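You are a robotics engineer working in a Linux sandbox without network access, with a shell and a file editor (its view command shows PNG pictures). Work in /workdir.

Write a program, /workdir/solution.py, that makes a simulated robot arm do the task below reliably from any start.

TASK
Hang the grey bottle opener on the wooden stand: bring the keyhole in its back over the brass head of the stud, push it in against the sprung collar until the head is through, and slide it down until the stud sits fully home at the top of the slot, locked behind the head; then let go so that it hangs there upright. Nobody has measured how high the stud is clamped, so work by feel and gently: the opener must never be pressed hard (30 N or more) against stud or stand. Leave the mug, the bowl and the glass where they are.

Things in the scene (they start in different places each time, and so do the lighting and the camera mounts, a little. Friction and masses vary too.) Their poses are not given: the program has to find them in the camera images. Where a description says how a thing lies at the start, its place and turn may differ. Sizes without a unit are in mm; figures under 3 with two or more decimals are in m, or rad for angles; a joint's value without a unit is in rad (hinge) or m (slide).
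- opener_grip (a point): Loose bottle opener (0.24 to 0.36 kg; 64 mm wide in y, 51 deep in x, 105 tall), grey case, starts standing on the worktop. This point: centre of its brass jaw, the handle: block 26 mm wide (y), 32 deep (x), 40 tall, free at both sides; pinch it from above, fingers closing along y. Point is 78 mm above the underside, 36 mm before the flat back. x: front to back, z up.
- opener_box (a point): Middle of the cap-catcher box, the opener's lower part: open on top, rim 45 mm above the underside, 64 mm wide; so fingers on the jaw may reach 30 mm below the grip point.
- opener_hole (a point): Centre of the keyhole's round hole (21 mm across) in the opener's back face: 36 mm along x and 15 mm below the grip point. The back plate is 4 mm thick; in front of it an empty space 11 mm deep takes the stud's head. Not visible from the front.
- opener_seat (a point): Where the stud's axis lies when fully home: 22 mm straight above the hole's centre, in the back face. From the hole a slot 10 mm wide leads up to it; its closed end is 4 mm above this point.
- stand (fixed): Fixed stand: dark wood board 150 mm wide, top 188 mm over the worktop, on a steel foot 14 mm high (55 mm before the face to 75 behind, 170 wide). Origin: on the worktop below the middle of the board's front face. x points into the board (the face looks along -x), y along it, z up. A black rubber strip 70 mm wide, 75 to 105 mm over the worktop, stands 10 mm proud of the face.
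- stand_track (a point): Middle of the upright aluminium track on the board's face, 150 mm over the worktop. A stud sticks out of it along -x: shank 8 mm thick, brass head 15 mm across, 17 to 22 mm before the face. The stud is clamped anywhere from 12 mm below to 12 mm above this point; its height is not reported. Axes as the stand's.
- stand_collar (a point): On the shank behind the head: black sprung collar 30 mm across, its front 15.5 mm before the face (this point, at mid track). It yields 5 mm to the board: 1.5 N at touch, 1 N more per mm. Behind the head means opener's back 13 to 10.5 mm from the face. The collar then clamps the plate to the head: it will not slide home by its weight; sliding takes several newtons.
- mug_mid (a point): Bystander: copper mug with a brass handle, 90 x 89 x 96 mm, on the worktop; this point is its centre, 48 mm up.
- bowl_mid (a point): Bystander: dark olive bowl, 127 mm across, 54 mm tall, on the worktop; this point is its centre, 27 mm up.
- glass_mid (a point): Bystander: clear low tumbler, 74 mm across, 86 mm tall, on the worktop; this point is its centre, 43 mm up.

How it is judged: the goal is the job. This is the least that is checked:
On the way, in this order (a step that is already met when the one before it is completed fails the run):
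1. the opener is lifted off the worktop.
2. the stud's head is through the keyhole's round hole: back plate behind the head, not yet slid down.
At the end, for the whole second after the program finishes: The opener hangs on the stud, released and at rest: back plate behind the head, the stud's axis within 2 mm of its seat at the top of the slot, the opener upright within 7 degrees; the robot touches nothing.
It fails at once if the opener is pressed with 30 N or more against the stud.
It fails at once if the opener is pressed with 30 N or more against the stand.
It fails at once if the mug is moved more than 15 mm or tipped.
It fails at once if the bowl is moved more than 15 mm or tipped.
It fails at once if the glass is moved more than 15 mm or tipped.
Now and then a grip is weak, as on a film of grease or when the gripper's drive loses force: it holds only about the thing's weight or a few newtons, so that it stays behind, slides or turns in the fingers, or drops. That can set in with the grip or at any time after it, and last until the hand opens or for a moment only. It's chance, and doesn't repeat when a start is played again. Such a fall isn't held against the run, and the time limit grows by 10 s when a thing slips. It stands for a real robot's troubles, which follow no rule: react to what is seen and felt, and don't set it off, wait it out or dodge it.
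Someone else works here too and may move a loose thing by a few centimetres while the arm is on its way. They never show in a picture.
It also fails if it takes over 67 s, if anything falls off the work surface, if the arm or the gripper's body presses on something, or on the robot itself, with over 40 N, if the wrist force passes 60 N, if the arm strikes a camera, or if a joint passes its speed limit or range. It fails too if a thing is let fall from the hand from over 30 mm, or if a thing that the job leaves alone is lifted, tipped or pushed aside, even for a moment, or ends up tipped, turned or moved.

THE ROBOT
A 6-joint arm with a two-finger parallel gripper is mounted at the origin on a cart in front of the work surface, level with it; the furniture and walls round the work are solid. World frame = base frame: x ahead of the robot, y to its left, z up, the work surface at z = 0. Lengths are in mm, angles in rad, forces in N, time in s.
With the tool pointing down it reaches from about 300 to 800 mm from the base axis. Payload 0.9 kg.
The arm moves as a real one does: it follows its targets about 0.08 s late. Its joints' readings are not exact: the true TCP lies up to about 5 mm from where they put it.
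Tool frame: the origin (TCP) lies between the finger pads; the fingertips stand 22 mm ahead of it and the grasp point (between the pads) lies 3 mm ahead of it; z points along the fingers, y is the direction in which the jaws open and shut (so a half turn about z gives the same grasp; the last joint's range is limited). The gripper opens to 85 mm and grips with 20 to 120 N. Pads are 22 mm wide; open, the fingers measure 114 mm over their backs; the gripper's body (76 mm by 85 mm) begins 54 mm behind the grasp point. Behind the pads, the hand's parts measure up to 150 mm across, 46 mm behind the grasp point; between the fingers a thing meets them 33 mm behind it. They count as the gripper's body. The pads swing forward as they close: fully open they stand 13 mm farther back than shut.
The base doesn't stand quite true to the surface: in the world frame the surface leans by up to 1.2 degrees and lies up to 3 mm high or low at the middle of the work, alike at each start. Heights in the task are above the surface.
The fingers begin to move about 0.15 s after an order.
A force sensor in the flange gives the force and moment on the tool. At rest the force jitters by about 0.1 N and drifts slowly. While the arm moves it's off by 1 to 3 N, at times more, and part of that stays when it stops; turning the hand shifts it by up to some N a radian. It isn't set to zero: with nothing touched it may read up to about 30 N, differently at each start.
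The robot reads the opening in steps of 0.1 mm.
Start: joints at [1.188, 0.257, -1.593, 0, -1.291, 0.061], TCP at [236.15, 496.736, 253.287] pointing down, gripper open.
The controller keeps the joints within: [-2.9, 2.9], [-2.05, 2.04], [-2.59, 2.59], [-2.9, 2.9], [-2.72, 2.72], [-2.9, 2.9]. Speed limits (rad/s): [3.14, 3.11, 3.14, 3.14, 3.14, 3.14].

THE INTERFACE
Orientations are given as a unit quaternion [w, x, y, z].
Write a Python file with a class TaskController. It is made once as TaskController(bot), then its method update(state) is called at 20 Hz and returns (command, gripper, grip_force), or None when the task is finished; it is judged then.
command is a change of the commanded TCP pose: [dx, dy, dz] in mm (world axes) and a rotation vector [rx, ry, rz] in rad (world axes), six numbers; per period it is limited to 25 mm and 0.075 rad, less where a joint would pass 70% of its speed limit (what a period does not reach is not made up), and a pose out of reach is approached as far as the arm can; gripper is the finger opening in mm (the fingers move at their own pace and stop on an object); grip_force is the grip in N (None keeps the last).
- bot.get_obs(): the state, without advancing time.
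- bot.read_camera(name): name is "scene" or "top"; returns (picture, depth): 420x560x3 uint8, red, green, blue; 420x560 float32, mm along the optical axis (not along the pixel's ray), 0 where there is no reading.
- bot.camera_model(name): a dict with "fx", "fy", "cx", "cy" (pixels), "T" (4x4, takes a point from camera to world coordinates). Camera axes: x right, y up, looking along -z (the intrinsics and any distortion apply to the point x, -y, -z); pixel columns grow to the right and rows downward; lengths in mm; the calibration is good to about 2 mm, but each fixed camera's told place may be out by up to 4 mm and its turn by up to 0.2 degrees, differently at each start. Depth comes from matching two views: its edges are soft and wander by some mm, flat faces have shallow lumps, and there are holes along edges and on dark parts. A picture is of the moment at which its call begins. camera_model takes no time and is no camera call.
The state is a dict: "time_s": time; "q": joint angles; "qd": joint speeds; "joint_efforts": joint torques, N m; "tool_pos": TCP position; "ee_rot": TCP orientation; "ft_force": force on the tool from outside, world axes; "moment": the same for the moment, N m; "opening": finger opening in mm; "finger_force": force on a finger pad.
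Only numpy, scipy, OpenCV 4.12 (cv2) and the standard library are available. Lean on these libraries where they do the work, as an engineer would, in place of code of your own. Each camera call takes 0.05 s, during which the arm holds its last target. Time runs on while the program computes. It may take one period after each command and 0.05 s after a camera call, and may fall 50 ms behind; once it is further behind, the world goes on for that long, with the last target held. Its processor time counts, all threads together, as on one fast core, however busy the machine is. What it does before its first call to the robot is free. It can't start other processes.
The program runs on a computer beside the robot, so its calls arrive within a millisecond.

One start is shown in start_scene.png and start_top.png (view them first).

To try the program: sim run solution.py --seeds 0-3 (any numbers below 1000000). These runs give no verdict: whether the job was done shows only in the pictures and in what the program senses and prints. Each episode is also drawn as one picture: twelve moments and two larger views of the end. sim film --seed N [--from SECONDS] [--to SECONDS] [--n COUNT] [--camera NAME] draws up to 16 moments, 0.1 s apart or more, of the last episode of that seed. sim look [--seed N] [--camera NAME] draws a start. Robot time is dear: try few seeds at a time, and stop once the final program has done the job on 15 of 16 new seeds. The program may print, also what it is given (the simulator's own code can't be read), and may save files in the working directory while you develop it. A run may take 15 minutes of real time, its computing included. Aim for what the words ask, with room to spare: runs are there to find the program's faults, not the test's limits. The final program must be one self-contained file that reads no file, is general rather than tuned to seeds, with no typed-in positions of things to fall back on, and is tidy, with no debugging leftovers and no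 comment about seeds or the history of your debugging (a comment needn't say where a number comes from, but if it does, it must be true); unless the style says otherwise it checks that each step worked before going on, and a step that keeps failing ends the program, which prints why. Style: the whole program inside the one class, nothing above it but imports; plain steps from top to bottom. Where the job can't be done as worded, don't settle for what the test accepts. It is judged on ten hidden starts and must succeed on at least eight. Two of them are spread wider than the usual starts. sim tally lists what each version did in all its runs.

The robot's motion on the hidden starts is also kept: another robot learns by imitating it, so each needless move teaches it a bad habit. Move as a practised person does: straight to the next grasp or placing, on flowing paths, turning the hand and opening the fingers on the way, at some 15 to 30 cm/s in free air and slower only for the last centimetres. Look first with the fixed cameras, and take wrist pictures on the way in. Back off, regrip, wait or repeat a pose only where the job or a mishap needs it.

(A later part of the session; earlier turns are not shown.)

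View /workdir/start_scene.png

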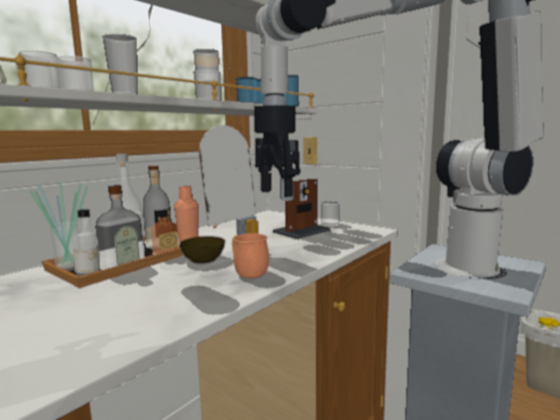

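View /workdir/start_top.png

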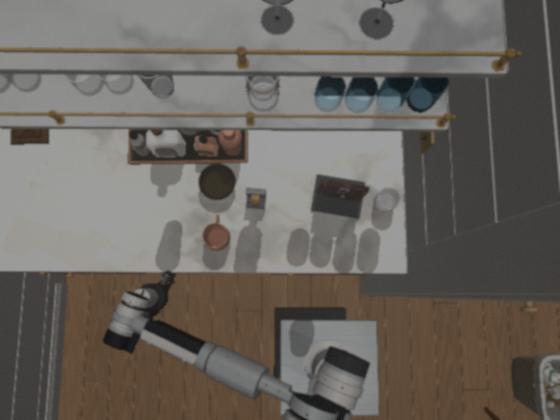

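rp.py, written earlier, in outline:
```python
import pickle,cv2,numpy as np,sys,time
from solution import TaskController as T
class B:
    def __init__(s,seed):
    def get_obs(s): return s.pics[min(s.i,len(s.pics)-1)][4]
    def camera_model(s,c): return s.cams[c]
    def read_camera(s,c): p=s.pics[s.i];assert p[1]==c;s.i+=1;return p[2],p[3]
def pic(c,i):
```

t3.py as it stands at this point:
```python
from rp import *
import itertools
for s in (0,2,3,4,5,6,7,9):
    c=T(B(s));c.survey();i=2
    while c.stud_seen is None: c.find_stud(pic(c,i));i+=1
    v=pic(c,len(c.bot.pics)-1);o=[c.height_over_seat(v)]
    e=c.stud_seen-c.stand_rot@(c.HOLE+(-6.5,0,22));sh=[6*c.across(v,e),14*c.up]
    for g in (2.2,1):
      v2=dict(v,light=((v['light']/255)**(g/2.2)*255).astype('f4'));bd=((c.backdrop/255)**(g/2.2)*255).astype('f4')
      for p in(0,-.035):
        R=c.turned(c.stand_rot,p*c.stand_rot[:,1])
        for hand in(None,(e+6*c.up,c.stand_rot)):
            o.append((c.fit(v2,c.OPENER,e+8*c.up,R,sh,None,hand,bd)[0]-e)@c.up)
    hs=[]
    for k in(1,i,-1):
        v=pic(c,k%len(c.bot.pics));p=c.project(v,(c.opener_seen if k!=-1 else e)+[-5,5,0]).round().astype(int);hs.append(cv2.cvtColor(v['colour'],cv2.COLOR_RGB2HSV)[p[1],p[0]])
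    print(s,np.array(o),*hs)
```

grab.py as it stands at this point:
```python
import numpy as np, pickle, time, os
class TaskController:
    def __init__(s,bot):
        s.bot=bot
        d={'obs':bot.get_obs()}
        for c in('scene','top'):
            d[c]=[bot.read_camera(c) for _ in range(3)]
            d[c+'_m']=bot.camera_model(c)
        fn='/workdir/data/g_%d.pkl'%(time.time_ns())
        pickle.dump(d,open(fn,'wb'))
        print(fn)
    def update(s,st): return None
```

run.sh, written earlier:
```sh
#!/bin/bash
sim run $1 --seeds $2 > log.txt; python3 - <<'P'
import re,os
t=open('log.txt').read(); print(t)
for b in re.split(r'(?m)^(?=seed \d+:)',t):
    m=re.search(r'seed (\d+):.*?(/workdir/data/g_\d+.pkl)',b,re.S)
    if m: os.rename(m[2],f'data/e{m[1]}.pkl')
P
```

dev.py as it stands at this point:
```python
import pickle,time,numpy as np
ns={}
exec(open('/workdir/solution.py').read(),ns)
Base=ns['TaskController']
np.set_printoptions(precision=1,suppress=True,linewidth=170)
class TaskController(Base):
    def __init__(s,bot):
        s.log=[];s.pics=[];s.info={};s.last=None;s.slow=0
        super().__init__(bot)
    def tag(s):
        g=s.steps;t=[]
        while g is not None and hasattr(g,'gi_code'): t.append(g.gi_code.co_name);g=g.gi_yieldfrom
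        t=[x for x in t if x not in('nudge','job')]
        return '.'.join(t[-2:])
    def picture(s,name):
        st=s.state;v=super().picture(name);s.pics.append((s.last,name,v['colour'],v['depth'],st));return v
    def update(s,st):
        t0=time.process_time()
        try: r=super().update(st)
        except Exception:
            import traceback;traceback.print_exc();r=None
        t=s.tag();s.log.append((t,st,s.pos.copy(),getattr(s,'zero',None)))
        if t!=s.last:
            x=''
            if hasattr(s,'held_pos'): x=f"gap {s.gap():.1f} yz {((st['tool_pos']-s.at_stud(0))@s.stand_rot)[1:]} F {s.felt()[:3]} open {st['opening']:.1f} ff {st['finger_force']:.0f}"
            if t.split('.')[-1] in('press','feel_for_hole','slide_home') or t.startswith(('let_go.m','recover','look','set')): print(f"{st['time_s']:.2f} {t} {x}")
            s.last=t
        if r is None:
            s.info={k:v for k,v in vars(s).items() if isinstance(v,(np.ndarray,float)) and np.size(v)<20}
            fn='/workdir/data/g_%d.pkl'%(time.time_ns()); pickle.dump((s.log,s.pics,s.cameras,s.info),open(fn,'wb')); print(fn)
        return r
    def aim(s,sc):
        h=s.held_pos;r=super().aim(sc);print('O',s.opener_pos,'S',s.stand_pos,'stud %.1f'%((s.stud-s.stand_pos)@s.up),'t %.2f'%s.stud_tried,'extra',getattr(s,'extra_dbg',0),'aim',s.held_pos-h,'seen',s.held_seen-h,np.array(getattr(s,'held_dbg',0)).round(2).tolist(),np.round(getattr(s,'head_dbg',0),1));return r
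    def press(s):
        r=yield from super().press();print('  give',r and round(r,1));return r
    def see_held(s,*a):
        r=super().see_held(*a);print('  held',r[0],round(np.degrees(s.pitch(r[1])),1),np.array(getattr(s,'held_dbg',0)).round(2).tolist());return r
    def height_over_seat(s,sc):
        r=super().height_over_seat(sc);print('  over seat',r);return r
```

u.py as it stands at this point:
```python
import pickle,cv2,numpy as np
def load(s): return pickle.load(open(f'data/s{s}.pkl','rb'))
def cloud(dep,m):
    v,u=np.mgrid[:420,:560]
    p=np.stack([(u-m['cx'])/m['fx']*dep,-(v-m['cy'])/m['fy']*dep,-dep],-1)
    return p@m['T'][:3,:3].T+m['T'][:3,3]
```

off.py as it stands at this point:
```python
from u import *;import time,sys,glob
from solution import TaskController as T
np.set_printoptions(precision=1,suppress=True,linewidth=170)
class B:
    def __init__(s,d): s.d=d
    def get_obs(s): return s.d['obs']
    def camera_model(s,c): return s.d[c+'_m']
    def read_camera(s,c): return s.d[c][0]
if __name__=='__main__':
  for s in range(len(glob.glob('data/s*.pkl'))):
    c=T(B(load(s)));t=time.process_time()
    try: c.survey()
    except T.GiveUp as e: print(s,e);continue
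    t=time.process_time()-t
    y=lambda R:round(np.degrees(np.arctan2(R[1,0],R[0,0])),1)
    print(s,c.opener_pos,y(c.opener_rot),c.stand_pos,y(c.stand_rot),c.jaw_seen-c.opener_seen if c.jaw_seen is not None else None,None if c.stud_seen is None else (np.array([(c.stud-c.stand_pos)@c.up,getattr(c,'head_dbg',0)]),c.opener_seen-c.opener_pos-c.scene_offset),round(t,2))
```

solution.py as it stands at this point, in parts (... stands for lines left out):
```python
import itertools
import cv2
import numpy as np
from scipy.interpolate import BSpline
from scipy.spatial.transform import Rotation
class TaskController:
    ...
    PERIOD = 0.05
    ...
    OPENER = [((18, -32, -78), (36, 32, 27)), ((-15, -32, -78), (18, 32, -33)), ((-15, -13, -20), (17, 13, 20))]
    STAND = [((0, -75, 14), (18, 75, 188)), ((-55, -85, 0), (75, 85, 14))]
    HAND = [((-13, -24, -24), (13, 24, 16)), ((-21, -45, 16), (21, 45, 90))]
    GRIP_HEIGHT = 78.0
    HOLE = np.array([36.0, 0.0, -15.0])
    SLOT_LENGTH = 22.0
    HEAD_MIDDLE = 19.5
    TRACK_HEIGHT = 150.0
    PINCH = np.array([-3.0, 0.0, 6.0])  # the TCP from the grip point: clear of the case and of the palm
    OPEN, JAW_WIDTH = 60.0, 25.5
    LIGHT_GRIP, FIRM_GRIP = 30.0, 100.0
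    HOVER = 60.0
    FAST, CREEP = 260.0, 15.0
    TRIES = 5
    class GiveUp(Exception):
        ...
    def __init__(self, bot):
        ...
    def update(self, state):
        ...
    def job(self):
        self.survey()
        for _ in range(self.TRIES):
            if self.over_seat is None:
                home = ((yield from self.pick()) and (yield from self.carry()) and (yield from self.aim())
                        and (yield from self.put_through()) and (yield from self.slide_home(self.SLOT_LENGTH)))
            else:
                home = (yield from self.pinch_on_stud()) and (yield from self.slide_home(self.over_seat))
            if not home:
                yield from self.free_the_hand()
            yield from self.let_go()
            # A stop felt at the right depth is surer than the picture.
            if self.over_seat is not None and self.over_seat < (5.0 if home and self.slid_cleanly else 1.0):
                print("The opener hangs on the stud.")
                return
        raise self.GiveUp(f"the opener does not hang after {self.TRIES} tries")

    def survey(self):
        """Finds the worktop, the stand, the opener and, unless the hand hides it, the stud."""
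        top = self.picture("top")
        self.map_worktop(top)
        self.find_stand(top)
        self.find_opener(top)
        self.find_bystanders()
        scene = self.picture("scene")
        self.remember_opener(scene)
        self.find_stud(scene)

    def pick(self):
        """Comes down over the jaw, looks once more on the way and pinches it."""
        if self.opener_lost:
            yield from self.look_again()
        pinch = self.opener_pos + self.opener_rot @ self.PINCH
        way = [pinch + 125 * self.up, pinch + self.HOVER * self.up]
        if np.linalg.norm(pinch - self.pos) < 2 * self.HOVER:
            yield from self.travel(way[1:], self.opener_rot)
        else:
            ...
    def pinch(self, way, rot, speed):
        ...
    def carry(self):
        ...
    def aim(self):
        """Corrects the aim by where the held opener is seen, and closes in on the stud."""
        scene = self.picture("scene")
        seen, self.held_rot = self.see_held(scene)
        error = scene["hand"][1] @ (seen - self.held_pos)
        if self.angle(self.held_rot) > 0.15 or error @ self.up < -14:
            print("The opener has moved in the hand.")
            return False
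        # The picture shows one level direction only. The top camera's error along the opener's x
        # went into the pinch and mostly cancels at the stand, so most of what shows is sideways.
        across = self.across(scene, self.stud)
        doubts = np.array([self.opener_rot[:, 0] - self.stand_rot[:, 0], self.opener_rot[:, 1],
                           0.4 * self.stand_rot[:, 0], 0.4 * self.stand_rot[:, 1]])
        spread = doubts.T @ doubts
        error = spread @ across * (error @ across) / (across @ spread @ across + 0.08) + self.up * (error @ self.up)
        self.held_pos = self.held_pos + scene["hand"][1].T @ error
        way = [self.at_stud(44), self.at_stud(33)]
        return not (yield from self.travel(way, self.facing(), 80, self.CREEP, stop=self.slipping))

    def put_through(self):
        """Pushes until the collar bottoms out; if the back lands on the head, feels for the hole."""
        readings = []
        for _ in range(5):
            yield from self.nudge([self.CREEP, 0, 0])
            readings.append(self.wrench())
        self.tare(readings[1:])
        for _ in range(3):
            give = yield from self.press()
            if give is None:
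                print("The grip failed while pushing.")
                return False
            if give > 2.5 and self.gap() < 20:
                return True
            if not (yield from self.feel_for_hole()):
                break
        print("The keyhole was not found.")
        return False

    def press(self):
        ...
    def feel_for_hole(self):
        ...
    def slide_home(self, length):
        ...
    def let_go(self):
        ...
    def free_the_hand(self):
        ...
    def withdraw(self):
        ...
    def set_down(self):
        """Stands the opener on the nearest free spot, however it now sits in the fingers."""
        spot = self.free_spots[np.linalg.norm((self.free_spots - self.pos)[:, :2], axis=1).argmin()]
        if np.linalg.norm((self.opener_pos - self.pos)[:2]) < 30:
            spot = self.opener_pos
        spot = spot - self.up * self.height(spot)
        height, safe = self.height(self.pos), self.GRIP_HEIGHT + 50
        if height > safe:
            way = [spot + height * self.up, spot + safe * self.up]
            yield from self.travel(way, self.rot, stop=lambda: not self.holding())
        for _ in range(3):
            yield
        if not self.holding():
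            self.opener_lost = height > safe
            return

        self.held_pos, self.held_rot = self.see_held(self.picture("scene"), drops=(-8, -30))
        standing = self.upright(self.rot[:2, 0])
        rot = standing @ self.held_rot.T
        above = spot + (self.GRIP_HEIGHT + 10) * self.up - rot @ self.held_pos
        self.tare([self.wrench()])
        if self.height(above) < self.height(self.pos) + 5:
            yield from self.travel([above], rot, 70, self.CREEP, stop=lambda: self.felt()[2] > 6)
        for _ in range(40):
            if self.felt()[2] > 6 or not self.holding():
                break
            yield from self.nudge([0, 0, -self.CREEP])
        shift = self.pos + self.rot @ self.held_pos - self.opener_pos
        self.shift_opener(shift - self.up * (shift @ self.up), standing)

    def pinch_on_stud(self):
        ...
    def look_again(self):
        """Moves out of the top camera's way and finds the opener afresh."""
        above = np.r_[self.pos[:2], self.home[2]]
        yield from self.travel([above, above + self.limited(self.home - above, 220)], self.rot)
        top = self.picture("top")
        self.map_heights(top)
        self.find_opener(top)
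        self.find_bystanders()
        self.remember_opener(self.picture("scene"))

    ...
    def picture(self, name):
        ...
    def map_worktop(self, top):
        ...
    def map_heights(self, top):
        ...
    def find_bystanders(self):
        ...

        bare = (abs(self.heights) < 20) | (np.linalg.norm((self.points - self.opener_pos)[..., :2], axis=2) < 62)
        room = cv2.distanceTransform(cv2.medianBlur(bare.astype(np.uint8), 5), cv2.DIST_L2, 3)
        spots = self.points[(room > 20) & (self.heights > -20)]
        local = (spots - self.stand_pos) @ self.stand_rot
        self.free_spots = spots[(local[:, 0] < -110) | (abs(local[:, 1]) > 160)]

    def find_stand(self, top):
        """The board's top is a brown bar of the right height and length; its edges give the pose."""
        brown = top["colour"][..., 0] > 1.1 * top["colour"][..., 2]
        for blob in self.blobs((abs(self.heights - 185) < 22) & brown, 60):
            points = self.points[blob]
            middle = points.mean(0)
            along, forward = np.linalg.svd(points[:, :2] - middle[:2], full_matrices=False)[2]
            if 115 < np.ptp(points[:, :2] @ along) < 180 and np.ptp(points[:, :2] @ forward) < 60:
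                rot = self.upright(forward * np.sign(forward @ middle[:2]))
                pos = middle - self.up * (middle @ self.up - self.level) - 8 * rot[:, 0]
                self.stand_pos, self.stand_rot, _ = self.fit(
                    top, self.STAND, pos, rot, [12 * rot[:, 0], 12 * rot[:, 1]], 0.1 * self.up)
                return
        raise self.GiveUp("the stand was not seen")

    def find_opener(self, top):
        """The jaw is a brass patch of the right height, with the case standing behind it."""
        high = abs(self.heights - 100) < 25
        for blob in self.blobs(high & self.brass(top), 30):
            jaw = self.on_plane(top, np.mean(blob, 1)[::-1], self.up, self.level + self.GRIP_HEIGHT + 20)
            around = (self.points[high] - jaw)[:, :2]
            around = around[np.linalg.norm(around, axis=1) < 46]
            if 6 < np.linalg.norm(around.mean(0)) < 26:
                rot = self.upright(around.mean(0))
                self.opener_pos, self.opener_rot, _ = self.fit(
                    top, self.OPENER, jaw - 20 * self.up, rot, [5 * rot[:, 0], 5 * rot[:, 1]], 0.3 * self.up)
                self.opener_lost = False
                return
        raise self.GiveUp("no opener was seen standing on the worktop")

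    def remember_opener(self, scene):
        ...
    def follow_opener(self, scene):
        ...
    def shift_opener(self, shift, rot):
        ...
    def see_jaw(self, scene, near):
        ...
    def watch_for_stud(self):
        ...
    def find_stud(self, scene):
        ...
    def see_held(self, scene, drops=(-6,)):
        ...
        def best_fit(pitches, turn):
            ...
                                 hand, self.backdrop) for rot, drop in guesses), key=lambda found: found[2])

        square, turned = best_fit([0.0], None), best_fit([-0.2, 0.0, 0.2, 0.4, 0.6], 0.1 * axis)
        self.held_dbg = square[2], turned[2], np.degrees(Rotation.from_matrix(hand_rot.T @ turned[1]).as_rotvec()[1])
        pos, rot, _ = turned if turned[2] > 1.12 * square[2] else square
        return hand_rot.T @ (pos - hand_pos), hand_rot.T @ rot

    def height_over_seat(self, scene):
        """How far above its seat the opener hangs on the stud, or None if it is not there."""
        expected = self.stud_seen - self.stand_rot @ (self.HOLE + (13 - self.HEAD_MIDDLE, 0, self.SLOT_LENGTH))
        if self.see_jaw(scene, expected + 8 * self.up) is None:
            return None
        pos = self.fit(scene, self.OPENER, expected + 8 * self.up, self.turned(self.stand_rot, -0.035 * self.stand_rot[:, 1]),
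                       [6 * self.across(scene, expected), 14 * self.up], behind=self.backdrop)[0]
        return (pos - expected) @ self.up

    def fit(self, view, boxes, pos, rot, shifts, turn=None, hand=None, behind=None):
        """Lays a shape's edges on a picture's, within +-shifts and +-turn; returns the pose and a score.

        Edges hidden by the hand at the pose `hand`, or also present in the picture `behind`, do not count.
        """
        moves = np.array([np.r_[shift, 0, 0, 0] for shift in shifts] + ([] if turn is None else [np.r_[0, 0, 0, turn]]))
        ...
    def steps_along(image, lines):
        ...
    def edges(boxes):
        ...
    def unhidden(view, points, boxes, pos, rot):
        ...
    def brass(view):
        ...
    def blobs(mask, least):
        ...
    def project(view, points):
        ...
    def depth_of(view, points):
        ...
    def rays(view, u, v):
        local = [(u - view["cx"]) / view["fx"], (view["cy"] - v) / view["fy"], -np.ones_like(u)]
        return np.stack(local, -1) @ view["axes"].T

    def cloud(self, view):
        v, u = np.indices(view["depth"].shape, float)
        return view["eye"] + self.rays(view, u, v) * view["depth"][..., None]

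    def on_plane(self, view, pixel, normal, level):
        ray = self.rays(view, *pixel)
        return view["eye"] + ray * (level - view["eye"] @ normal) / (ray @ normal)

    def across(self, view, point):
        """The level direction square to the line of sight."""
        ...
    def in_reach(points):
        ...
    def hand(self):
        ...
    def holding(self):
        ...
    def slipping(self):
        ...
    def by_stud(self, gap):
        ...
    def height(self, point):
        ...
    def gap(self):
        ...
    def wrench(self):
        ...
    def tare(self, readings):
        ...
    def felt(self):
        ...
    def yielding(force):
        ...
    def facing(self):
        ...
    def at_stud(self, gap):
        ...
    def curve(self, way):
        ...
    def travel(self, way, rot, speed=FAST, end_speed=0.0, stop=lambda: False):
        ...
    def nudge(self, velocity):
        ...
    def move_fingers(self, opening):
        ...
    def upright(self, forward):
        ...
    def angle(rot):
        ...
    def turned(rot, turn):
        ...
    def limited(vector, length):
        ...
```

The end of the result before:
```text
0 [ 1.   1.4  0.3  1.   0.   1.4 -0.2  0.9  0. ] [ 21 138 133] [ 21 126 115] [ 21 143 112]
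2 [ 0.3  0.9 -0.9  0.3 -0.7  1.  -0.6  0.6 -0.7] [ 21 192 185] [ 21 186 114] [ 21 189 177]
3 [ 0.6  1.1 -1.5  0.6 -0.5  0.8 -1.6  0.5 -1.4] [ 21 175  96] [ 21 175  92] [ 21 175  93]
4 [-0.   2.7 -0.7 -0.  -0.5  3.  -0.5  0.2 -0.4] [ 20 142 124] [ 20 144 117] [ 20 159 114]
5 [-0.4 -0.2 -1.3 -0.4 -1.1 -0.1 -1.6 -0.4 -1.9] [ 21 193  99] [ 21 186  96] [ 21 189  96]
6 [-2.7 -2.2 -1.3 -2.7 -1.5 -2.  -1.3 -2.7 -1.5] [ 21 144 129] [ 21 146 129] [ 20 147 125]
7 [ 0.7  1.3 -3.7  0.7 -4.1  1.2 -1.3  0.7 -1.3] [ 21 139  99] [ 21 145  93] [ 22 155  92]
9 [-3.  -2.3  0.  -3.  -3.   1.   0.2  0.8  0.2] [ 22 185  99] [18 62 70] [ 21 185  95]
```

```bash
cd /workdir; cat > t3.py <<'E'
from rp import *
for s in (0,2,3,4,5,6,7,9):
    c=T(B(s));c.survey();i=2
    while c.stud_seen is None: c.find_stud(pic(c,i));i+=1
    v=pic(c,len(c.bot.pics)-1);o=[c.height_over_seat(v)]
    e=c.stud_seen-c.stand_rot@(c.HOLE+(-6.5,0,22));sh=[6*c.across(v,e),14*c.up]
    for bx in([((-15,-32,-78),(36,32,-33))],[((18,-32,-78),(36,32,300)),((-15,-32,-78),(18,32,-33))]):
      for p in(0,-.035):
        o.append((c.fit(v,bx,e+8*c.up,c.turned(c.stand_rot,p*c.stand_rot[:,1]),sh,None,None,c.backdrop)[0]-e)@c.up)
    j=c.see_jaw(v,e);o.append((c.project(v,e)-c.project(v,j))[1]*c.depth_of(v,e)/v['fy'])
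    v=pic(c,1);e=c.opener_seen;j=c.jaw_seen;o.append((c.project(v,e)-c.project(v,j))[1]*c.depth_of(v,e)/v['fy'])
    print(s,np.array(o))
E
python3 t3.py
```

```text
0 [ 1.  -0.1 -0.4  0.2 -0.3 -0.4  1.9]
2 [ 0.3 -0.5 -0.5 -0.5 -0.9 -0.2  1.1]
3 [ 0.6 -2.  -2.3 -2.1 -2.8 -0.6  1.8]
4 [-0.  -0.6 -0.5 -1.1 -0.5  0.8  4.5]
5 [-0.4 -1.4 -1.5 -1.3 -1.7  0.2  2.3]
6 [-2.7 -1.  -1.4 -3.3 -1.8  0.2  2. ]
7 [ 0.7 -3.7 -4.4 -3.5 -4.2 -0.3  2. ]
9 [-3.  -0.6 -2.7 -1.9 -3.   0.9  2.8]
```

```bash
cd /workdir; python3 - <<'E'
exec(open('ed.py').read())
F("height_over_seat",'''
    def height_over_seat(self, scene):
        """How far above its seat the opener hangs on the stud, or None if it is not there."""
        seated = self.stud_seen - self.stand_rot @ (self.HOLE + (13 - self.HEAD_MIDDLE, 0, self.SLOT_LENGTH))
        jaw = self.see_jaw(scene, seated + 9 * self.up, 35)
        if jaw is None:
            return None
        away = np.cross(self.up, self.across(scene, seated))
        return (self.on_plane(scene, self.project(scene, jaw), away, seated @ away) - seated) @ self.up
''')
F("see_jaw",'''
    def see_jaw(self, scene, near, within=80):
        """The middle of the brass jaw if the scene camera sees it about level with a point, or None."""
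        offsets = self.cloud(scene) - near
        close = (np.linalg.norm(offsets, axis=2) < within + 20) & (abs(offsets @ self.up) < 34)
        for blob in self.blobs(self.brass(scene) & (cv2.dilate(close.astype(np.uint8), np.ones((5, 5))) > 0), 40):
            depth = np.median(scene["depth"][blob][scene["depth"][blob] > 0])
            jaw = scene["eye"] + depth * self.rays(scene, *np.mean(blob, 1)[::-1])
            if np.linalg.norm(jaw - near) < within and abs((jaw - near) @ self.up) < 19:
                return jaw
        return None
''')
R("(5.0 if home and self.slid_cleanly else 1.0)","(4.0 if home and self.slid_cleanly else 1.2)")
W()
E
sed -i "/def aim/,+1d" dev.py; python3 - <<'E'
s=open('/workdir/dev.py').read()
s=s.replace("    def press(s)","""    def aim(s):
        h=s.held_pos;r=yield from super().aim();print('O',s.opener_pos,'S',s.stand_pos,'stud %.1f'%((s.stud-s.stand_pos)@s.up),'extra',getattr(s,'extra_dbg',0),'aim',s.held_pos-h);return r
    def press(s)""").replace("def see_held(s,*a)","def see_held(s,*a,**k)").replace("see_held(*a)","see_held(*a,**k)").replace("s.pitch","s.angle").replace("('let_go.m','recover','look','set')","('let_go.m','free','look','set','pinch_on')")
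open('/workdir/dev.py','w').write(s)
E
python3 off.py | cut -c1-110; ./run.sh dev.py 10-15
```

```text
0 [532.4 265.4  78.8] 14.1 [ 543.3 -129.1   -1.1] -12.9 [-9.9 12.5  5.9] (array([153.3,  -0.9]), array([ 2.2, 
1 [403.9 155.5  76.6] 11.9 [560.  -31.3  -0.6] 9.4 [-1.   3.7  4.6] (array([157.9,  -0.4]), array([ 1.4,  1. ,
2 [464.6 128.5  76.8] 3.0 [538.  -89.5  -1.2] -8.4 [-5.   6.7  3.4] (array([143.6,  -1.1]), array([0.5, 0.2, 0
3 [507.2 143.1  77.9] -4.8 [577.8 -81.7   0.4] 3.8 [-4.5  6.4  3.7] (array([151.8,  -0.1]), array([ 1.2,  1.5,
4 [404.5 190.6  76.7] 18.8 [623.4 -10.7   0.9] -25.8 [-1.5  5.4  6.1] None 0.33
5 [434.4 295.4  77.4] 6.4 [528.1 -53.   -0.7] -9.7 [-0.9  3.8  3.3] (array([149.2,  -1.7]), array([ 1.7,  2.4,
6 [443.5 281.1  77.1] -17.5 [543.6  58.5   0.2] 3.9 [-7.8  8.   5.3] (array([155.9,  -0.5]), array([1.3, 1.4, 
7 [545.7 354.2  79.5] -5.7 [489.5 -64.9  -1.9] -13.3 [-9.4 10.2  5.8] (array([140.5,  -0.7]), array([ 2.9,  1.
8 [431.1 232.3  77. ] -12.6 [506.6 -35.6  -1. ] -8.2 [-4.4  5.   3.7] (array([149.2,  -0.3]), array([ 2.3,  2.
9 [516.4 293.6  78.5] -0.1 [555.4 -12.4   0.1] 9.6 [-11.4  13.2   7.3] (array([160. ,  -0.8]), array([2. , 0.7
10 [516.1 182.1  78.2] 15.1 [ 612.6 -100.6   -0.4] -31.1 [-2.7  5.1  3.2] (array([154.6,   1.5]), array([ 0.5,
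11 [351.3 367.1  76.3] -3.0 [518.7   8.4  -0.5] -31.9 [-1.9  3.7  1.7] (array([139.4,   1.6]), array([-1. , -0
12 [375.5 357.7  76.7] -21.4 [457.4  80.2  -1.5] -9.3 [-3.7  4.9  3.8] (array([155.9,  -1.2]), array([ 0.3, -0
13 [458.8 390.5  78.2] -11.0 [597.3  54.7   1. ] -26.6 [-7.4  7.3  5.3] None 0.3
14 [517.  137.4  78. ] 12.9 [597.2 -95.5   0.4] 10.8 [-3.4  4.   2.8] (array([156.7,   0.9]), array([1.5, 1.3,
15 [475.4 165.7  77.5] 13.8 [559.1 -13.5  -0.5] -11.8 [-0.5 -1.5  2.4] (array([155.7,   0.4]), array([1.2, 0.7
seed 10: ran (12.0 s, 0.15 s of it while the program computed)
  peaks (forces smoothed over 0.04 s; joint_speed as a share of its limit): {'wrist_N': 14.58, 'joint_speed': 0.16}
  printed:
      held [ 5.4  5.5 -8.1] 0.0 [1.53, 1.6, -7.13]
    O [516.3 182.2  78.2] S [ 612.6 -100.5   -0.5] stud 154.6 extra 10 aim [-3.3  7.1 -2.1]
    5.85 press.press gap 30.5 yz [0.6 0.7] F [ 0.4  0.2 -0.3] open 25.0 ff 97
      give 5.2
    7.40 slide_home gap 12.6 yz [0.1 0.1] F [-8.9  1.3  2.2] open 25.0 ff 97
    9.55 let_go.move_fingers gap 12.8 yz [  1.9 -21.8] F [-9.1 -0.3 10.8] open 25.0 ff 99
      over seat 0.21188445253703994
    The opener hangs on the stud.
    /workdir/data/g_1799225514314545096.pkl
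seed 11: ran (1.35 s)
  peaks (forces smoothed over 0.04 s; joint_speed as a share of its limit): {'wrist_N': 0.07, 'joint_speed': 0.0}
  printed:
    Giving up: the stand was not seen
    /workdir/data/g_1799225507123331003.pkl
seed 12: ran (12.28 s, 0.13 s of it while the program computed)
  peaks (forces smoothed over 0.04 s; joint_speed as a share of its limit): {'wrist_N': 15.9, 'joint_speed': 0.23}
  printed:
      held [ 6.7  3.2 -7.3] 0.0 [1.14, 1.14, -3.99]
    O [375.7 357.9  76.9] S [457.5  80.1  -1.4] stud 155.9 extra 10 aim [ 1.5  4.9 -1.3]
    6.08 press.press gap 30.4 yz [0.3 0.7] F [ 0.2 -0.1  0.1] open 25.0 ff 97
      give 4.7
    7.63 slide_home gap 12.5 yz [ 0.3 -0. ] F [-8.7 -0.5  2.1] open 25.0 ff 97
    9.83 let_go.move_fingers gap 13.1 yz [  0.4 -23.3] F [-9.7 -1.  11.4] open 25.0 ff 98
      over seat 0.687504189915631
    The opener hangs on the stud.
    /workdir/data/g_1799225514469702557.pkl
seed 13: ran (12.66 s, 0.11 s of it while the program computed)
  peaks (forces smoothed over 0.04 s; joint_speed as a share of its limit): {'wrist_N': 14.07, 'joint_speed': 0.21}; upsets: ['opener was moved 32 mm at 1.4 s']
  printed:
    The opener has been moved by 32 mm.
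      held [ 3.2  0.5 -7.1] 0.0 [1.27, 1.29, 16.04]
    O [442.1 363.2  77.9] S [597.4  54.5   1. ] stud 154.0 extra 10 aim [-0.1  0.6 -1.1]
    6.16 press.press gap 30.3 yz [0.4 0.8] F [ 0.3 -0.1  0. ] open 25.0 ff 98
      give 4.5
    7.86 slide_home gap 10.7 yz [0.2 0.2] F [-9.3  0.   1.7] open 25.0 ff 98
    10.21 let_go.move_fingers gap 11.2 yz [ -1.5 -23.1] F [-8.2 -3.2 11.1] open 25.0 ff 99
      over seat -0.6186833770436864
    The opener hangs on the stud.
    /workdir/data/g_1799225515482725012.pkl
seed 14: ran (11.97 s, 0.12 s of it while the program computed)
  peaks (forces smoothed over 0.04 s; joint_speed as a share of its limit): {'wrist_N': 16.08, 'joint_speed': 0.18}
  printed:
      held [ 9.3  2.5 -6.9] 0.0 [1.79, 1.81, 1.3]
    O [516.4 137.3  78. ] S [597.2 -95.6   0.2] stud 156.9 extra 10 aim [ 2.3  7.9 -0.9]
    5.97 press.press gap 30.4 yz [-0.1  1. ] F [ 0.3 -0.1  0.1] open 25.4 ff 96
      give 4.7
    7.42 slide_home gap 14.7 yz [0.5 0.2] F [-9.1 -0.8  2.3] open 25.4 ff 96
    9.53 let_go.move_fingers gap 15.4 yz [  0.8 -21.9] F [-9.2  0.2 10.7] open 25.4 ff 96
      over seat -0.2893450129217522
    The opener hangs on the stud.
    /workdir/data/g_1799225516724056900.pkl
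seed 15: ran (11.84 s, 0.14 s of it while the program computed)
  peaks (forces smoothed over 0.04 s; joint_speed as a share of its limit): {'wrist_N': 16.33, 'joint_speed': 0.17}
  printed:
      held [ 5.   2.1 -8. ] 0.0 [1.35, 1.34, -0.68]
    O [475.6 165.6  77.5] S [559.1 -13.5  -0.6] stud 155.5 extra 10 aim [-0.6  3.7 -2. ]
    5.59 press.press gap 30.3 yz [0.6 0.7] F [-0.2  0.3 -0.3] open 25.1 ff 97
      give 4.6
    7.29 slide_home gap 11.4 yz [0.2 0.1] F [-9.   0.8  2.2] open 25.1 ff 97
    9.39 let_go.move_fingers gap 11.9 yz [ -0.3 -22.2] F [-9.9 -0.8 11.9] open 25.1 ff 98
      over seat 0.6890872998742784
    The opener hangs on the stud.
    /workdir/data/g_1799225525214680983.pkl
seed 10 drawn, picture: /workdir/pics/film_39_10.png
seed 12 drawn, picture: /workdir/pics/film_39_12.png
seed 13 drawn, picture: /workdir/pics/film_39_13.png
seed 14 drawn, picture: /workdir/pics/film_39_14.png
seed 15 drawn, picture: /workdir/pics/film_39_15.png
6 run
```

```bash
cd /workdir; sim run grab.py --seeds 16-55 > log.txt; python3 - <<'E'
import re,os
t=open('log.txt').read()
for s,f in re.findall(r'seed (\d+):.*?(/workdir/data/g_\d+.pkl)',t,re.S): os.rename(f,f'data/s{s}.pkl')
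from rp import *
c=T(B(11));top=c.picture('top');c.map_worktop(top)
m=abs(c.heights-185)<22;br=top['colour'][...,0]>1.1*top['colour'][...,2]
im=np.hstack([top['colour'][170:250,290:380,::-1]*2,np.dstack([m,m&br,top['depth']==0])[170:250,290:380].astype('u1')*255])
from u import load
A=[cv2.resize(load(s)['top'][0][0][120:290,140:430,::-1],(232,136),interpolation=cv2.INTER_AREA) for s in range(16,56)]
cv2.imwrite('a.png',np.vstack([cv2.resize(im,(1856,700),interpolation=0)]+[np.hstack(A[i:i+8]) for i in range(0,40,8)]))
E
```

View /workdir/a.png

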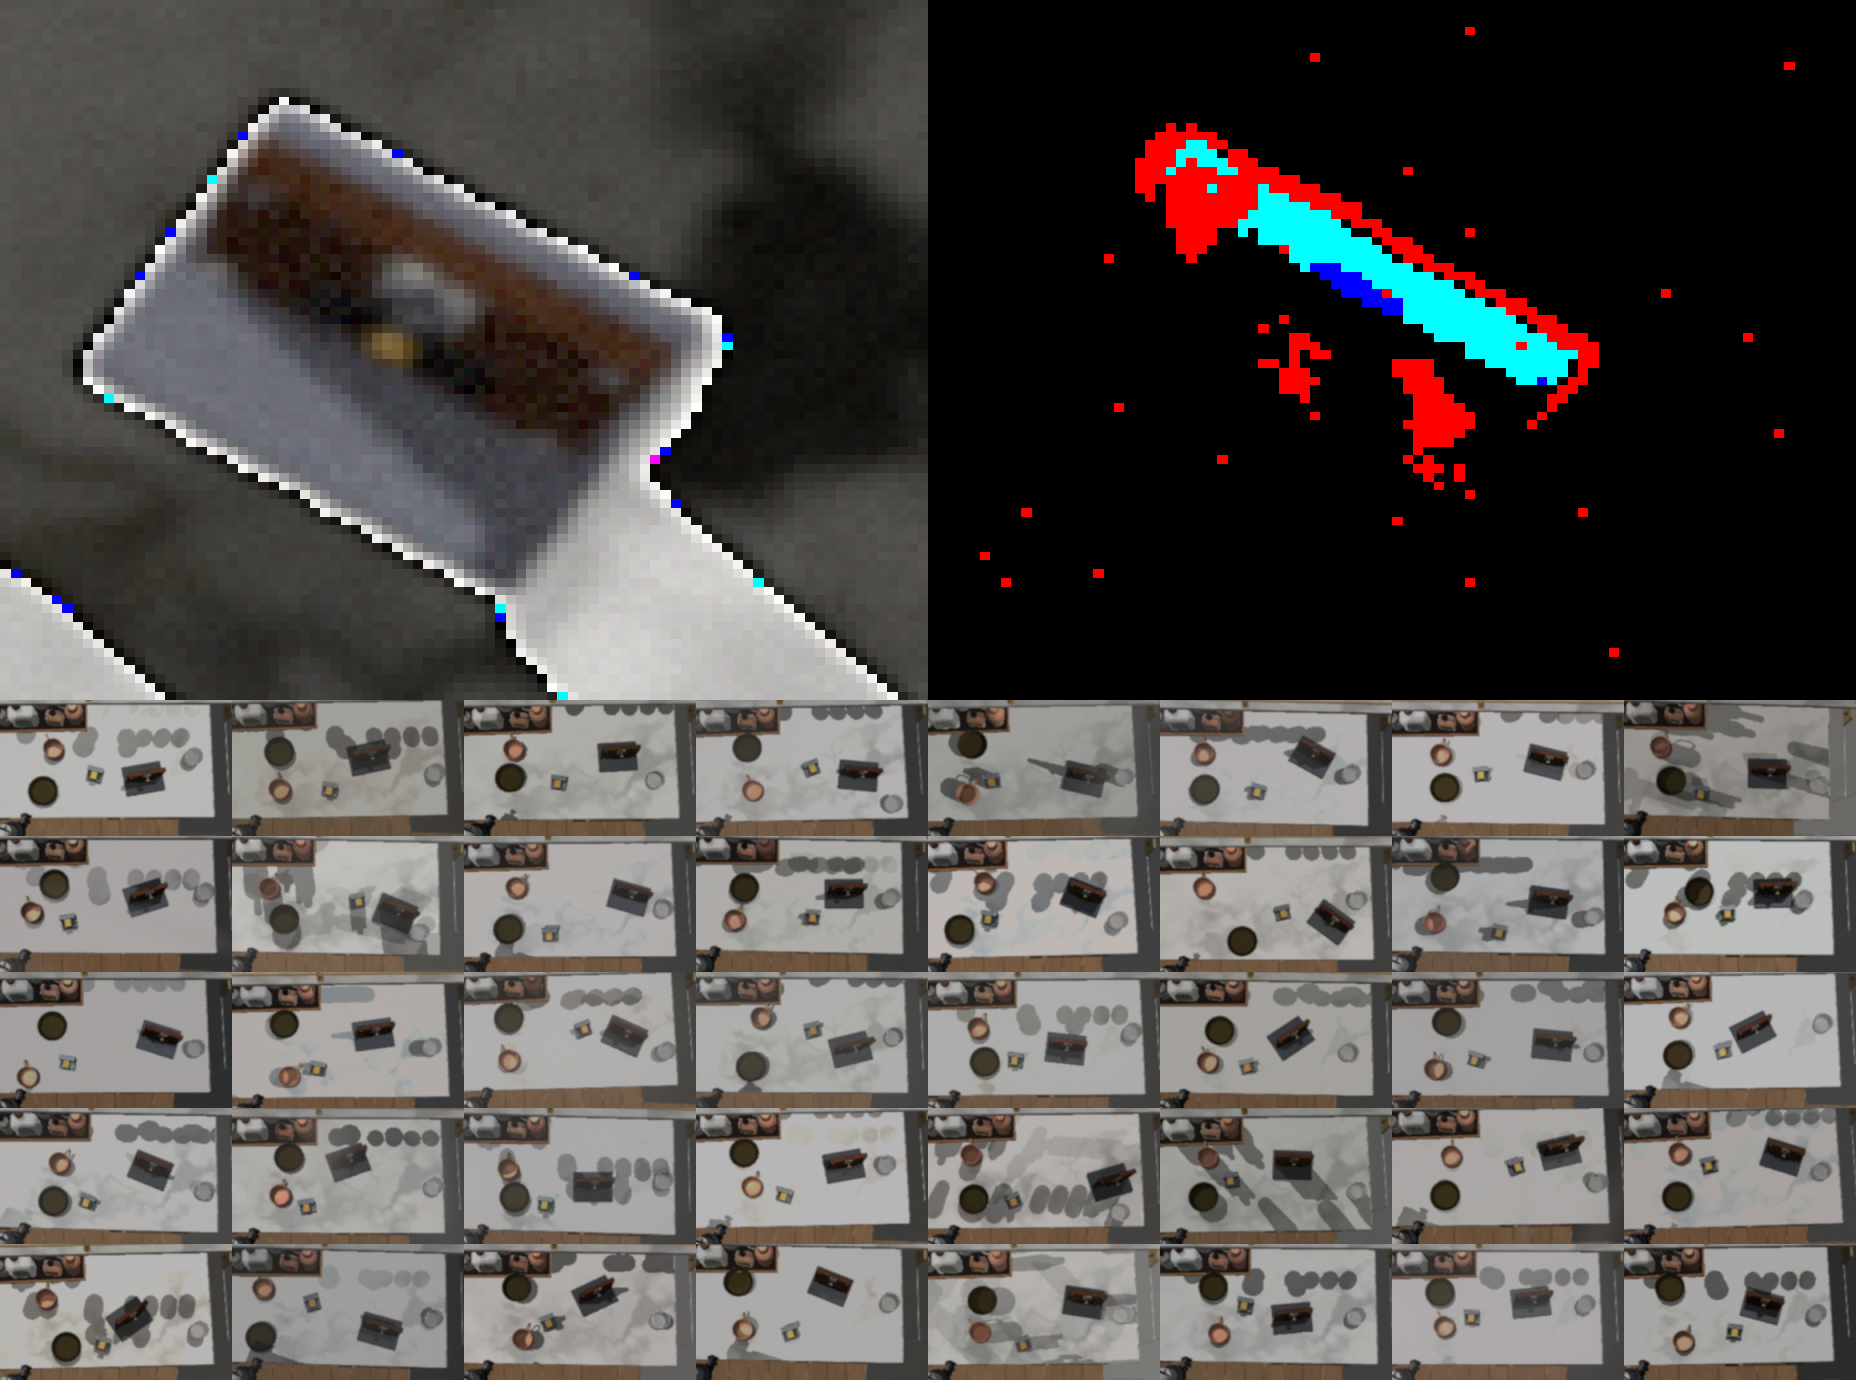

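```bash
cd /workdir; python3 - <<'E'
exec(open('ed.py').read())
F("find_stand",'''
    def find_stand(self, top):
        """The board's top is a bar of the right height and length, with holes in the depth on its dark wood."""
        high = abs(self.heights - 185) < 22
        brown = top["colour"][..., 0] > 1.1 * top["colour"][..., 2]
        for rows, columns in self.blobs(brown & (high | (top["depth"] == 0)), 80):
            points = self.on_plane(top, np.c_[columns, rows], self.up, self.level + 188)
            sure = points[high[rows, columns]]
            if len(sure) < 40:
                continue
            forward = np.linalg.svd((sure - sure.mean(0))[:, :2], full_matrices=False)[2][1]
            rot = self.upright(forward * np.sign(forward @ sure[0, :2]))
            depths, sides = sure @ rot[:, 0], points @ rot[:, 1]
            if 110 < np.ptp(sides) < 200 and np.ptp(depths) < 60:
                pos = rot @ (depths.mean() - 8, (sides.min() + sides.max()) / 2, self.level)
                for reach in (16, 6):
                    pos, rot, _ = self.fit(top, self.STAND, pos, rot, reach * rot.T[:2], reach / 100 * self.up)
                self.stand_pos, self.stand_rot = pos, rot
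                return True
        return False
''')
R("""        ray = self.rays(view, *pixel)
        return view["eye"] + ray * (level - view["eye"] @ normal) / (ray @ normal)""","""        rays = self.rays(view, *pixels.T)
        return view["eye"] + rays * (level - view["eye"] @ normal) / (rays @ normal)[..., None]""")
R("on_plane(self, view, pixel,","on_plane(self, view, pixels,")
R("""                self.opener_lost = False
                return
        raise self.GiveUp("no opener was seen standing on the worktop")""","""                self.opener_lost = False
                return True
        return False""")
F("survey",'''
    def survey(self):
        """Finds the worktop, the stand, the opener and, unless the hand hides it, the stud."""
        for _ in range(3):
            top = self.picture("top")
            self.map_worktop(top)
            if self.find_stand(top) and self.find_opener(top):
                break
        else:
            raise self.GiveUp("the stand or the opener was not seen")
        self.find_bystanders()
        scene = self.picture("scene")
        self.remember_opener(scene)
        self.find_stud(scene)
''')
R("""        top = self.picture("top")
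        self.map_heights(top)
        self.find_opener(top)
""","""        for _ in range(3):
            top = self.picture("top")
            self.map_heights(top)
            if self.find_opener(top):
                break
        else:
            raise self.GiveUp("no opener was seen standing on the worktop")
""")
R("way = [self.at_stud(44), self.at_stud(33)]","way = [self.at_stud(45), self.at_stud(35)]")
W()
E
cat > off.py <<'E'
from u import *;import time,sys,glob
from solution import TaskController as T
np.set_printoptions(precision=1,suppress=True,linewidth=190,floatmode='fixed')
class B:
    def __init__(s,d,k=0): s.d=d;s.k=k;s.n=0
    def get_obs(s): return s.d['obs']
    def camera_model(s,c): return s.d[c+'_m']
    def read_camera(s,c): s.n+=1;return s.d[c][s.k]
if __name__=='__main__':
  for s in range(len(glob.glob('data/s*.pkl'))):
    X=[]
    for k in range(3):
      c=T(B(load(s),k));t=time.process_time()
      try: c.survey()
      except T.GiveUp as e: print(s,k,e);continue
      t=time.process_time()-t
      y=lambda R:np.degrees(np.arctan2(R[1,0],R[0,0]))
      h=c.across(c.picture('scene'),c.stand_pos);hid=c.stud_seen is None
      X.append([*c.opener_pos[:2],y(c.opener_rot),*c.stand_pos[:2],y(c.stand_rot),np.nan if hid else (c.stud-c.stand_pos)@c.up,np.nan if hid else c.head_dbg,np.nan if hid else (c.opener_seen-c.opener_pos-c.scene_offset)@h,np.nan if hid else (c.opener_seen-c.opener_pos-c.scene_offset)[2],np.linalg.norm(c.jaw_seen-c.opener_seen)])
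    print(s,np.mean(X,0),np.ptp(X,axis=0),round(t,2),len(c.free_spots))
E
OMP_NUM_THREADS=1 python3 off.py
```

```text
0 [ 532.3  265.4   14.1  543.3 -129.1  -12.9  153.4   -0.8   -1.8    1.0   16.6] [0.1 0.2 0.1 0.1 0.1 0.0 0.1 0.2 0.2 0.4 1.0] 0.12 7912
1 [403.9 155.9  11.7 560.0 -31.4   9.4 158.0  -0.6  -1.6  -1.6   5.9] [0.1 0.7 0.3 0.1 0.1 0.1 0.1 0.0 0.6 0.6 0.9] 0.12 5614
2 [464.9 128.3   2.9 538.2 -89.4  -8.4 143.7  -1.1  -0.3   0.4   9.0] [0.6 0.5 0.8 0.2 0.1 0.0 0.0 0.1 0.4 0.5 2.4] 0.1 6867
3 [507.1 142.7  -4.8 577.9 -81.7   3.9 151.8  -0.1  -2.3  -0.2   9.2] [0.5 0.7 0.6 0.2 0.1 0.1 0.1 0.0 0.6 0.3 1.2] 0.1 6416
4 [404.5 190.9  18.8 622.8 -10.7 -25.4   nan   nan   nan   nan   7.4] [0.1 0.4 0.7 0.2 0.1 0.1 nan nan nan nan 1.4] 0.11 8122
5 [434.4 295.5   6.2 528.0 -53.0  -9.7 149.2  -1.7  -2.8  -0.9   5.0] [0.1 0.2 0.3 0.1 0.1 0.1 0.1 0.2 0.2 0.1 0.2] 0.12 6346
6 [443.9 281.0 -16.9 543.8  58.6   3.9   nan   nan   nan   nan  12.1] [0.6 0.2 1.3 0.2 0.1 0.1 nan nan nan nan 1.3] 0.12 3690
7 [545.7 354.3  -5.9 489.6 -64.7 -13.2 140.5  -0.9  -3.1  -0.6  14.3] [0.0 0.2 0.2 0.1 0.1 0.0 0.0 0.2 0.3 0.3 1.4] 0.12 6555
8 [430.9 232.4 -12.4 506.6 -35.6  -8.2 149.1  -0.2  -3.3  -0.9   6.7] [0.3 0.2 0.5 0.1 0.0 0.1 0.0 0.1 0.1 0.2 2.7] 0.12 5412
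9 [516.4 293.5  -0.1 555.3 -12.3   9.5 160.0  -0.8  -2.1   0.4  18.9] [0.1 0.1 0.2 0.1 0.1 0.1 0.0 0.0 0.2 0.1 0.2] 0.11 5640
10 [ 516.2  182.2   14.9  612.6 -100.6  -31.1  154.6    1.5   -0.6   -0.2    7.5] [0.3 0.1 0.6 0.2 0.0 0.1 0.1 0.1 0.2 0.4 1.4] 0.11 5902
11 [351.7 367.2  -3.4 518.6   8.6 -31.9 139.3   1.6   1.2   0.3   4.5] [0.8 0.2 1.2 0.1 0.2 0.2 0.1 0.2 0.9 0.5 0.4] 0.11 4513
12 [375.6 357.8 -21.4 457.5  80.2  -9.2 156.0  -1.2  -0.0  -1.0   7.3] [0.1 0.3 0.1 0.1 0.1 0.1 0.2 0.1 0.3 0.3 1.2] 0.11 3240
13 [458.6 389.4 -10.7 597.3  54.6 -26.6   nan   nan   nan   nan  12.1] [0.4 1.8 0.8 0.1 0.1 0.0 nan nan nan nan 0.8] 0.12 6826
14 [516.8 137.3  12.9 597.2 -95.5  10.9 156.8   1.0  -1.9   0.9   5.0] [0.2 0.1 1.4 0.1 0.0 0.1 0.2 0.2 0.1 0.1 2.1] 0.11 6517
15 [475.6 165.5  13.7 559.1 -13.5 -11.7 155.7   0.2  -1.4  -0.0   3.2] [0.4 0.5 0.6 0.1 0.1 0.1 0.1 0.3 1.1 0.4 0.6] 0.12 5588
16 [470.3 241.3 -13.4 460.2  30.0   9.9 162.1  -0.4  -2.6   1.0  12.0] [1.2 0.1 0.8 0.0 0.1 0.0 0.1 0.1 0.9 0.5 1.7] 0.11 3622
17 [402.5 228.1  -9.2 539.7  60.1  11.0 149.5  -0.4   0.6  -1.5   7.1] [0.4 0.8 0.3 0.1 0.1 0.1 0.2 0.1 0.5 0.2 1.1] 0.1 5412
18 [442.6 252.8  -8.7 565.3  -2.4   2.9 154.4  -0.6  -3.2   0.1   6.2] [0.3 0.3 0.2 0.2 0.1 0.0 0.0 0.2 0.2 0.1 1.3] 0.1 5681
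19 [509.4 145.0  20.5 485.0 -51.5  -6.2 157.9  -0.1  -2.0  -0.7   4.6] [0.2 0.1 0.3 0.3 0.1 0.1 0.1 0.3 0.2 0.4 0.8] 0.1 5417
20 [449.8 342.1   7.9 463.2 -35.7 -14.4 140.8   0.7 -12.7   0.4  12.8] [0.3 0.3 0.2 0.1 0.1 0.2 0.1 0.2 0.2 0.3 2.1] 0.1 5749
21 [427.6 215.1 -15.8 592.8 -14.7 -27.9 149.1   1.2   0.8  -1.3   7.3] [1.6 0.3 1.0 0.1 0.0 0.1 0.1 0.6 0.9 0.3 2.4] 0.09 6538
22 [495.3 260.9   4.8 563.5 -11.6 -13.7 159.8  -1.2  -2.1   0.5  11.4] [0.0 0.6 0.5 0.1 0.1 0.1 0.1 0.1 0.4 0.3 2.4] 0.1 6143
23 [388.5 284.6  -5.2 489.1   5.9  -0.1 143.7  -1.5  -0.5   0.5  13.2] [0.8 1.2 1.1 0.1 0.2 0.1 0.1 0.1 1.3 0.1 1.9] 0.1 3917
24 [418.1 359.2   9.8 528.0  35.9  18.0 161.2  -2.6   1.1  -3.0   8.7] [0.3 0.1 0.5 0.0 0.0 0.1 0.0 0.2 0.3 0.0 1.3] 0.1 5478
25 [509.7  91.9  11.1 470.9 -69.8 -21.3 162.2   0.7   0.9  -0.1   8.8] [0.2 0.0 0.4 0.1 0.0 0.0 0.2 0.2 0.4 0.3 1.0] 0.1 6593
26 [377.0 269.2  -0.1 545.9 -64.6 -16.6 154.1   1.0  -0.4   0.0   6.2] [0.1 0.2 0.8 0.1 0.1 0.1 0.0 0.3 0.2 0.4 0.4] 0.1 5945
27 [439.3 125.9  -4.4 554.9 -11.9   1.7 140.4  -0.2  -6.4  -1.4  16.3] [ 0.4  1.2  2.1  0.0  0.1  0.1  0.1  0.0 12.0  3.4  5.4] 0.1 5738
28 [449.3 358.7  -5.3 542.3 -33.8 -23.0 158.6  -0.1  -1.6   0.4   8.7] [0.2 0.3 0.0 0.2 0.1 0.0 0.0 0.0 0.3 0.2 1.3] 0.12 6206
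29 [482.2 122.4  13.8 455.8 -76.9 -36.9 147.7   1.6  -0.1   1.2   3.3] [0.4 0.3 0.4 0.1 0.1 0.0 0.0 0.1 0.2 0.3 0.8] 0.12 7805
30 [372.1 187.5 -13.2 512.7 -23.0  -7.1 146.0   0.0  -3.1  -1.2   5.8] [0.3 0.3 1.4 0.1 0.3 0.0 0.1 0.3 0.4 0.5 1.5] 0.11 5666
31 [469.9 192.0   2.7 566.9  -6.2   2.4 141.4  -0.4   2.4  -0.9   9.9] [0.6 0.1 0.9 0.2 0.1 0.0 0.1 0.2 0.9 0.1 0.8] 0.12 3808
32 [415.0 346.9  -8.4 524.1 -38.9 -18.0 162.0  -1.1  -2.3  -2.2   6.0] [0.1 0.3 0.4 0.1 0.1 0.0 0.1 0.1 0.9 0.1 1.0] 0.12 6262
33 [409.7 289.3 -11.6 565.0  49.6   7.5 157.1   0.6  -1.7   0.2   8.9] [0.9 0.3 0.3 0.1 0.1 0.0 0.1 0.2 0.7 0.4 0.4] 0.11 5909
34 [533.6 118.9  20.4 510.5 -48.9 -26.5 160.4   1.7   0.4   0.1  12.7] [0.4 0.4 0.6 0.1 0.1 0.1 0.1 0.1 0.5 0.4 1.2] 0.12 6470
35 [549.2 140.5  13.2 478.0 -24.0  14.2 150.9  -1.9   0.8  -0.6   6.1] [0.6 0.1 0.8 0.2 0.1 0.1 0.2 0.1 0.6 0.3 0.9] 0.12 4015
36 [430.3 279.2  -7.5 487.4  67.2  -7.0 152.4  -0.3  -2.4   0.7   7.8] [0.5 0.2 0.9 0.1 0.1 0.1 0.1 0.2 0.6 0.1 0.4] 0.12 3879
37 [407.9 269.5  15.9 542.4  84.7  35.0 164.8  -2.2  -2.2   0.3  11.5] [0.3 0.6 0.6 0.1 0.0 0.1 0.2 0.3 0.5 0.1 0.4] 0.11 3726
38 [441.5 294.6 -17.2 513.9 -28.9  -5.6 160.3  -2.1  -1.3  -0.8  10.3] [0.5 0.1 0.3 0.1 0.1 0.0 0.1 0.2 0.1 0.3 1.2] 0.11 5620
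39 [447.2 226.2  12.2 539.8  95.9  26.0 144.9  -1.1  -2.2   1.3  10.3] [0.5 0.8 0.6 0.1 0.1 0.1 0.2 0.1 0.3 0.5 2.5] 0.11 4055
40 [397.6 279.0 -18.1 547.8  17.0 -21.4 150.6   1.6   1.4   1.0  11.7] [0.2 0.2 0.0 0.1 0.1 0.0 0.1 0.6 0.7 0.5 1.0] 0.11 4969
41 [394.1 310.6  10.9 596.8 142.4  20.0   nan   nan   nan   nan   7.8] [0.5 0.6 0.4 0.0 0.1 0.1 nan nan nan nan 0.7] 0.11 7322
42 [404.5 278.4  -3.4 490.0  81.5   1.5 158.8  -0.6   0.8  -0.3  13.0] [0.2 0.4 1.2 0.0 0.1 0.0 0.2 0.0 0.4 0.2 1.0] 0.12 3616
43 [418.0 269.9 -17.5 549.2   9.3   9.2 153.4  -0.4  -2.7   0.4   3.5] [0.2 0.6 1.0 0.0 0.1 0.1 0.0 0.2 0.6 0.4 0.9] 0.12 5789
44 [ 407.9  281.8   20.3  490.7 -126.3   15.8  143.4   -0.8   -2.2    0.5   13.6] [0.2 0.1 0.2 0.2 0.0 0.1 0.2 0.2 0.2 0.1 1.0] 0.11 7289
45 [511.6 322.8   4.6 584.5  65.5  -2.5 158.7  -0.1   0.4   1.7  19.4] [0.2 0.1 0.5 0.1 0.1 0.1 0.1 0.1 0.3 0.3 1.2] 0.11 6061
46 [534.8 117.2  15.2 606.9 -70.3  13.0 156.2  -0.1   0.9  -0.1  10.6] [0.2 0.1 0.5 0.1 0.2 0.0 0.2 0.1 0.4 0.6 0.8] 0.11 6984
47 [550.3 286.9  12.1 589.6 -19.3 -19.6 143.7   1.0   1.6  -1.6   9.8] [0.1 0.2 0.1 0.1 0.1 0.1 0.1 0.1 0.1 0.2 0.6] 0.12 6765
48 [390.4 206.2 -17.1 502.9  81.6  33.9 156.9  -1.6  -0.1   0.1  14.2] [0.3 0.3 0.7 0.0 0.1 0.1 0.1 0.1 0.4 0.1 1.0] 0.12 4179
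49 [549.4 306.8  17.8 445.7  24.1 -14.4 158.2   0.0  -0.4  -1.1  17.1] [0.2 0.2 0.2 0.1 0.1 0.1 0.1 0.2 0.4 0.5 0.7] 0.13 5920
50 [460.2 275.8  22.4 589.0  81.4  26.5   nan   nan   nan   nan  14.6] [1.1 0.6 0.7 0.1 0.2 0.2 nan nan nan nan 1.3] 0.13 6263
51 [403.0 213.7  17.2 619.1  51.9 -21.3   nan   nan   nan   nan   6.6] [0.2 0.4 0.3 0.0 0.0 0.1 nan nan nan nan 0.0] 0.13 7180
52 [375.0 221.5  19.9 560.4 -33.5  -9.1 147.5  -0.3  -3.1   0.1  17.8] [0.3 0.2 0.7 0.0 0.1 0.1 0.1 0.2 0.4 0.2 0.5] 0.14 6296
53 [529.2 295.1  -9.0 486.8  94.6   6.2 160.1  -0.9  -1.8   1.4  14.7] [0.1 0.1 0.3 0.0 0.1 0.1 0.2 0.2 0.5 0.4 1.0] 0.14 3425
54 [490.1 290.4  -2.8 569.2  36.7   6.2 156.1  -1.0  -4.1   0.4  14.0] [1.2 0.3 1.2 0.1 0.0 0.1 0.1 0.3 0.4 0.6 0.2] 0.14 5577
55 [417.0 155.9  -8.8 533.5  35.9 -16.3 154.8   1.1   3.6  -1.6   4.2] [0.6 0.1 0.4 0.1 0.1 0.1 0.0 0.2 1.0 0.2 0.2] 0.13 4043
```

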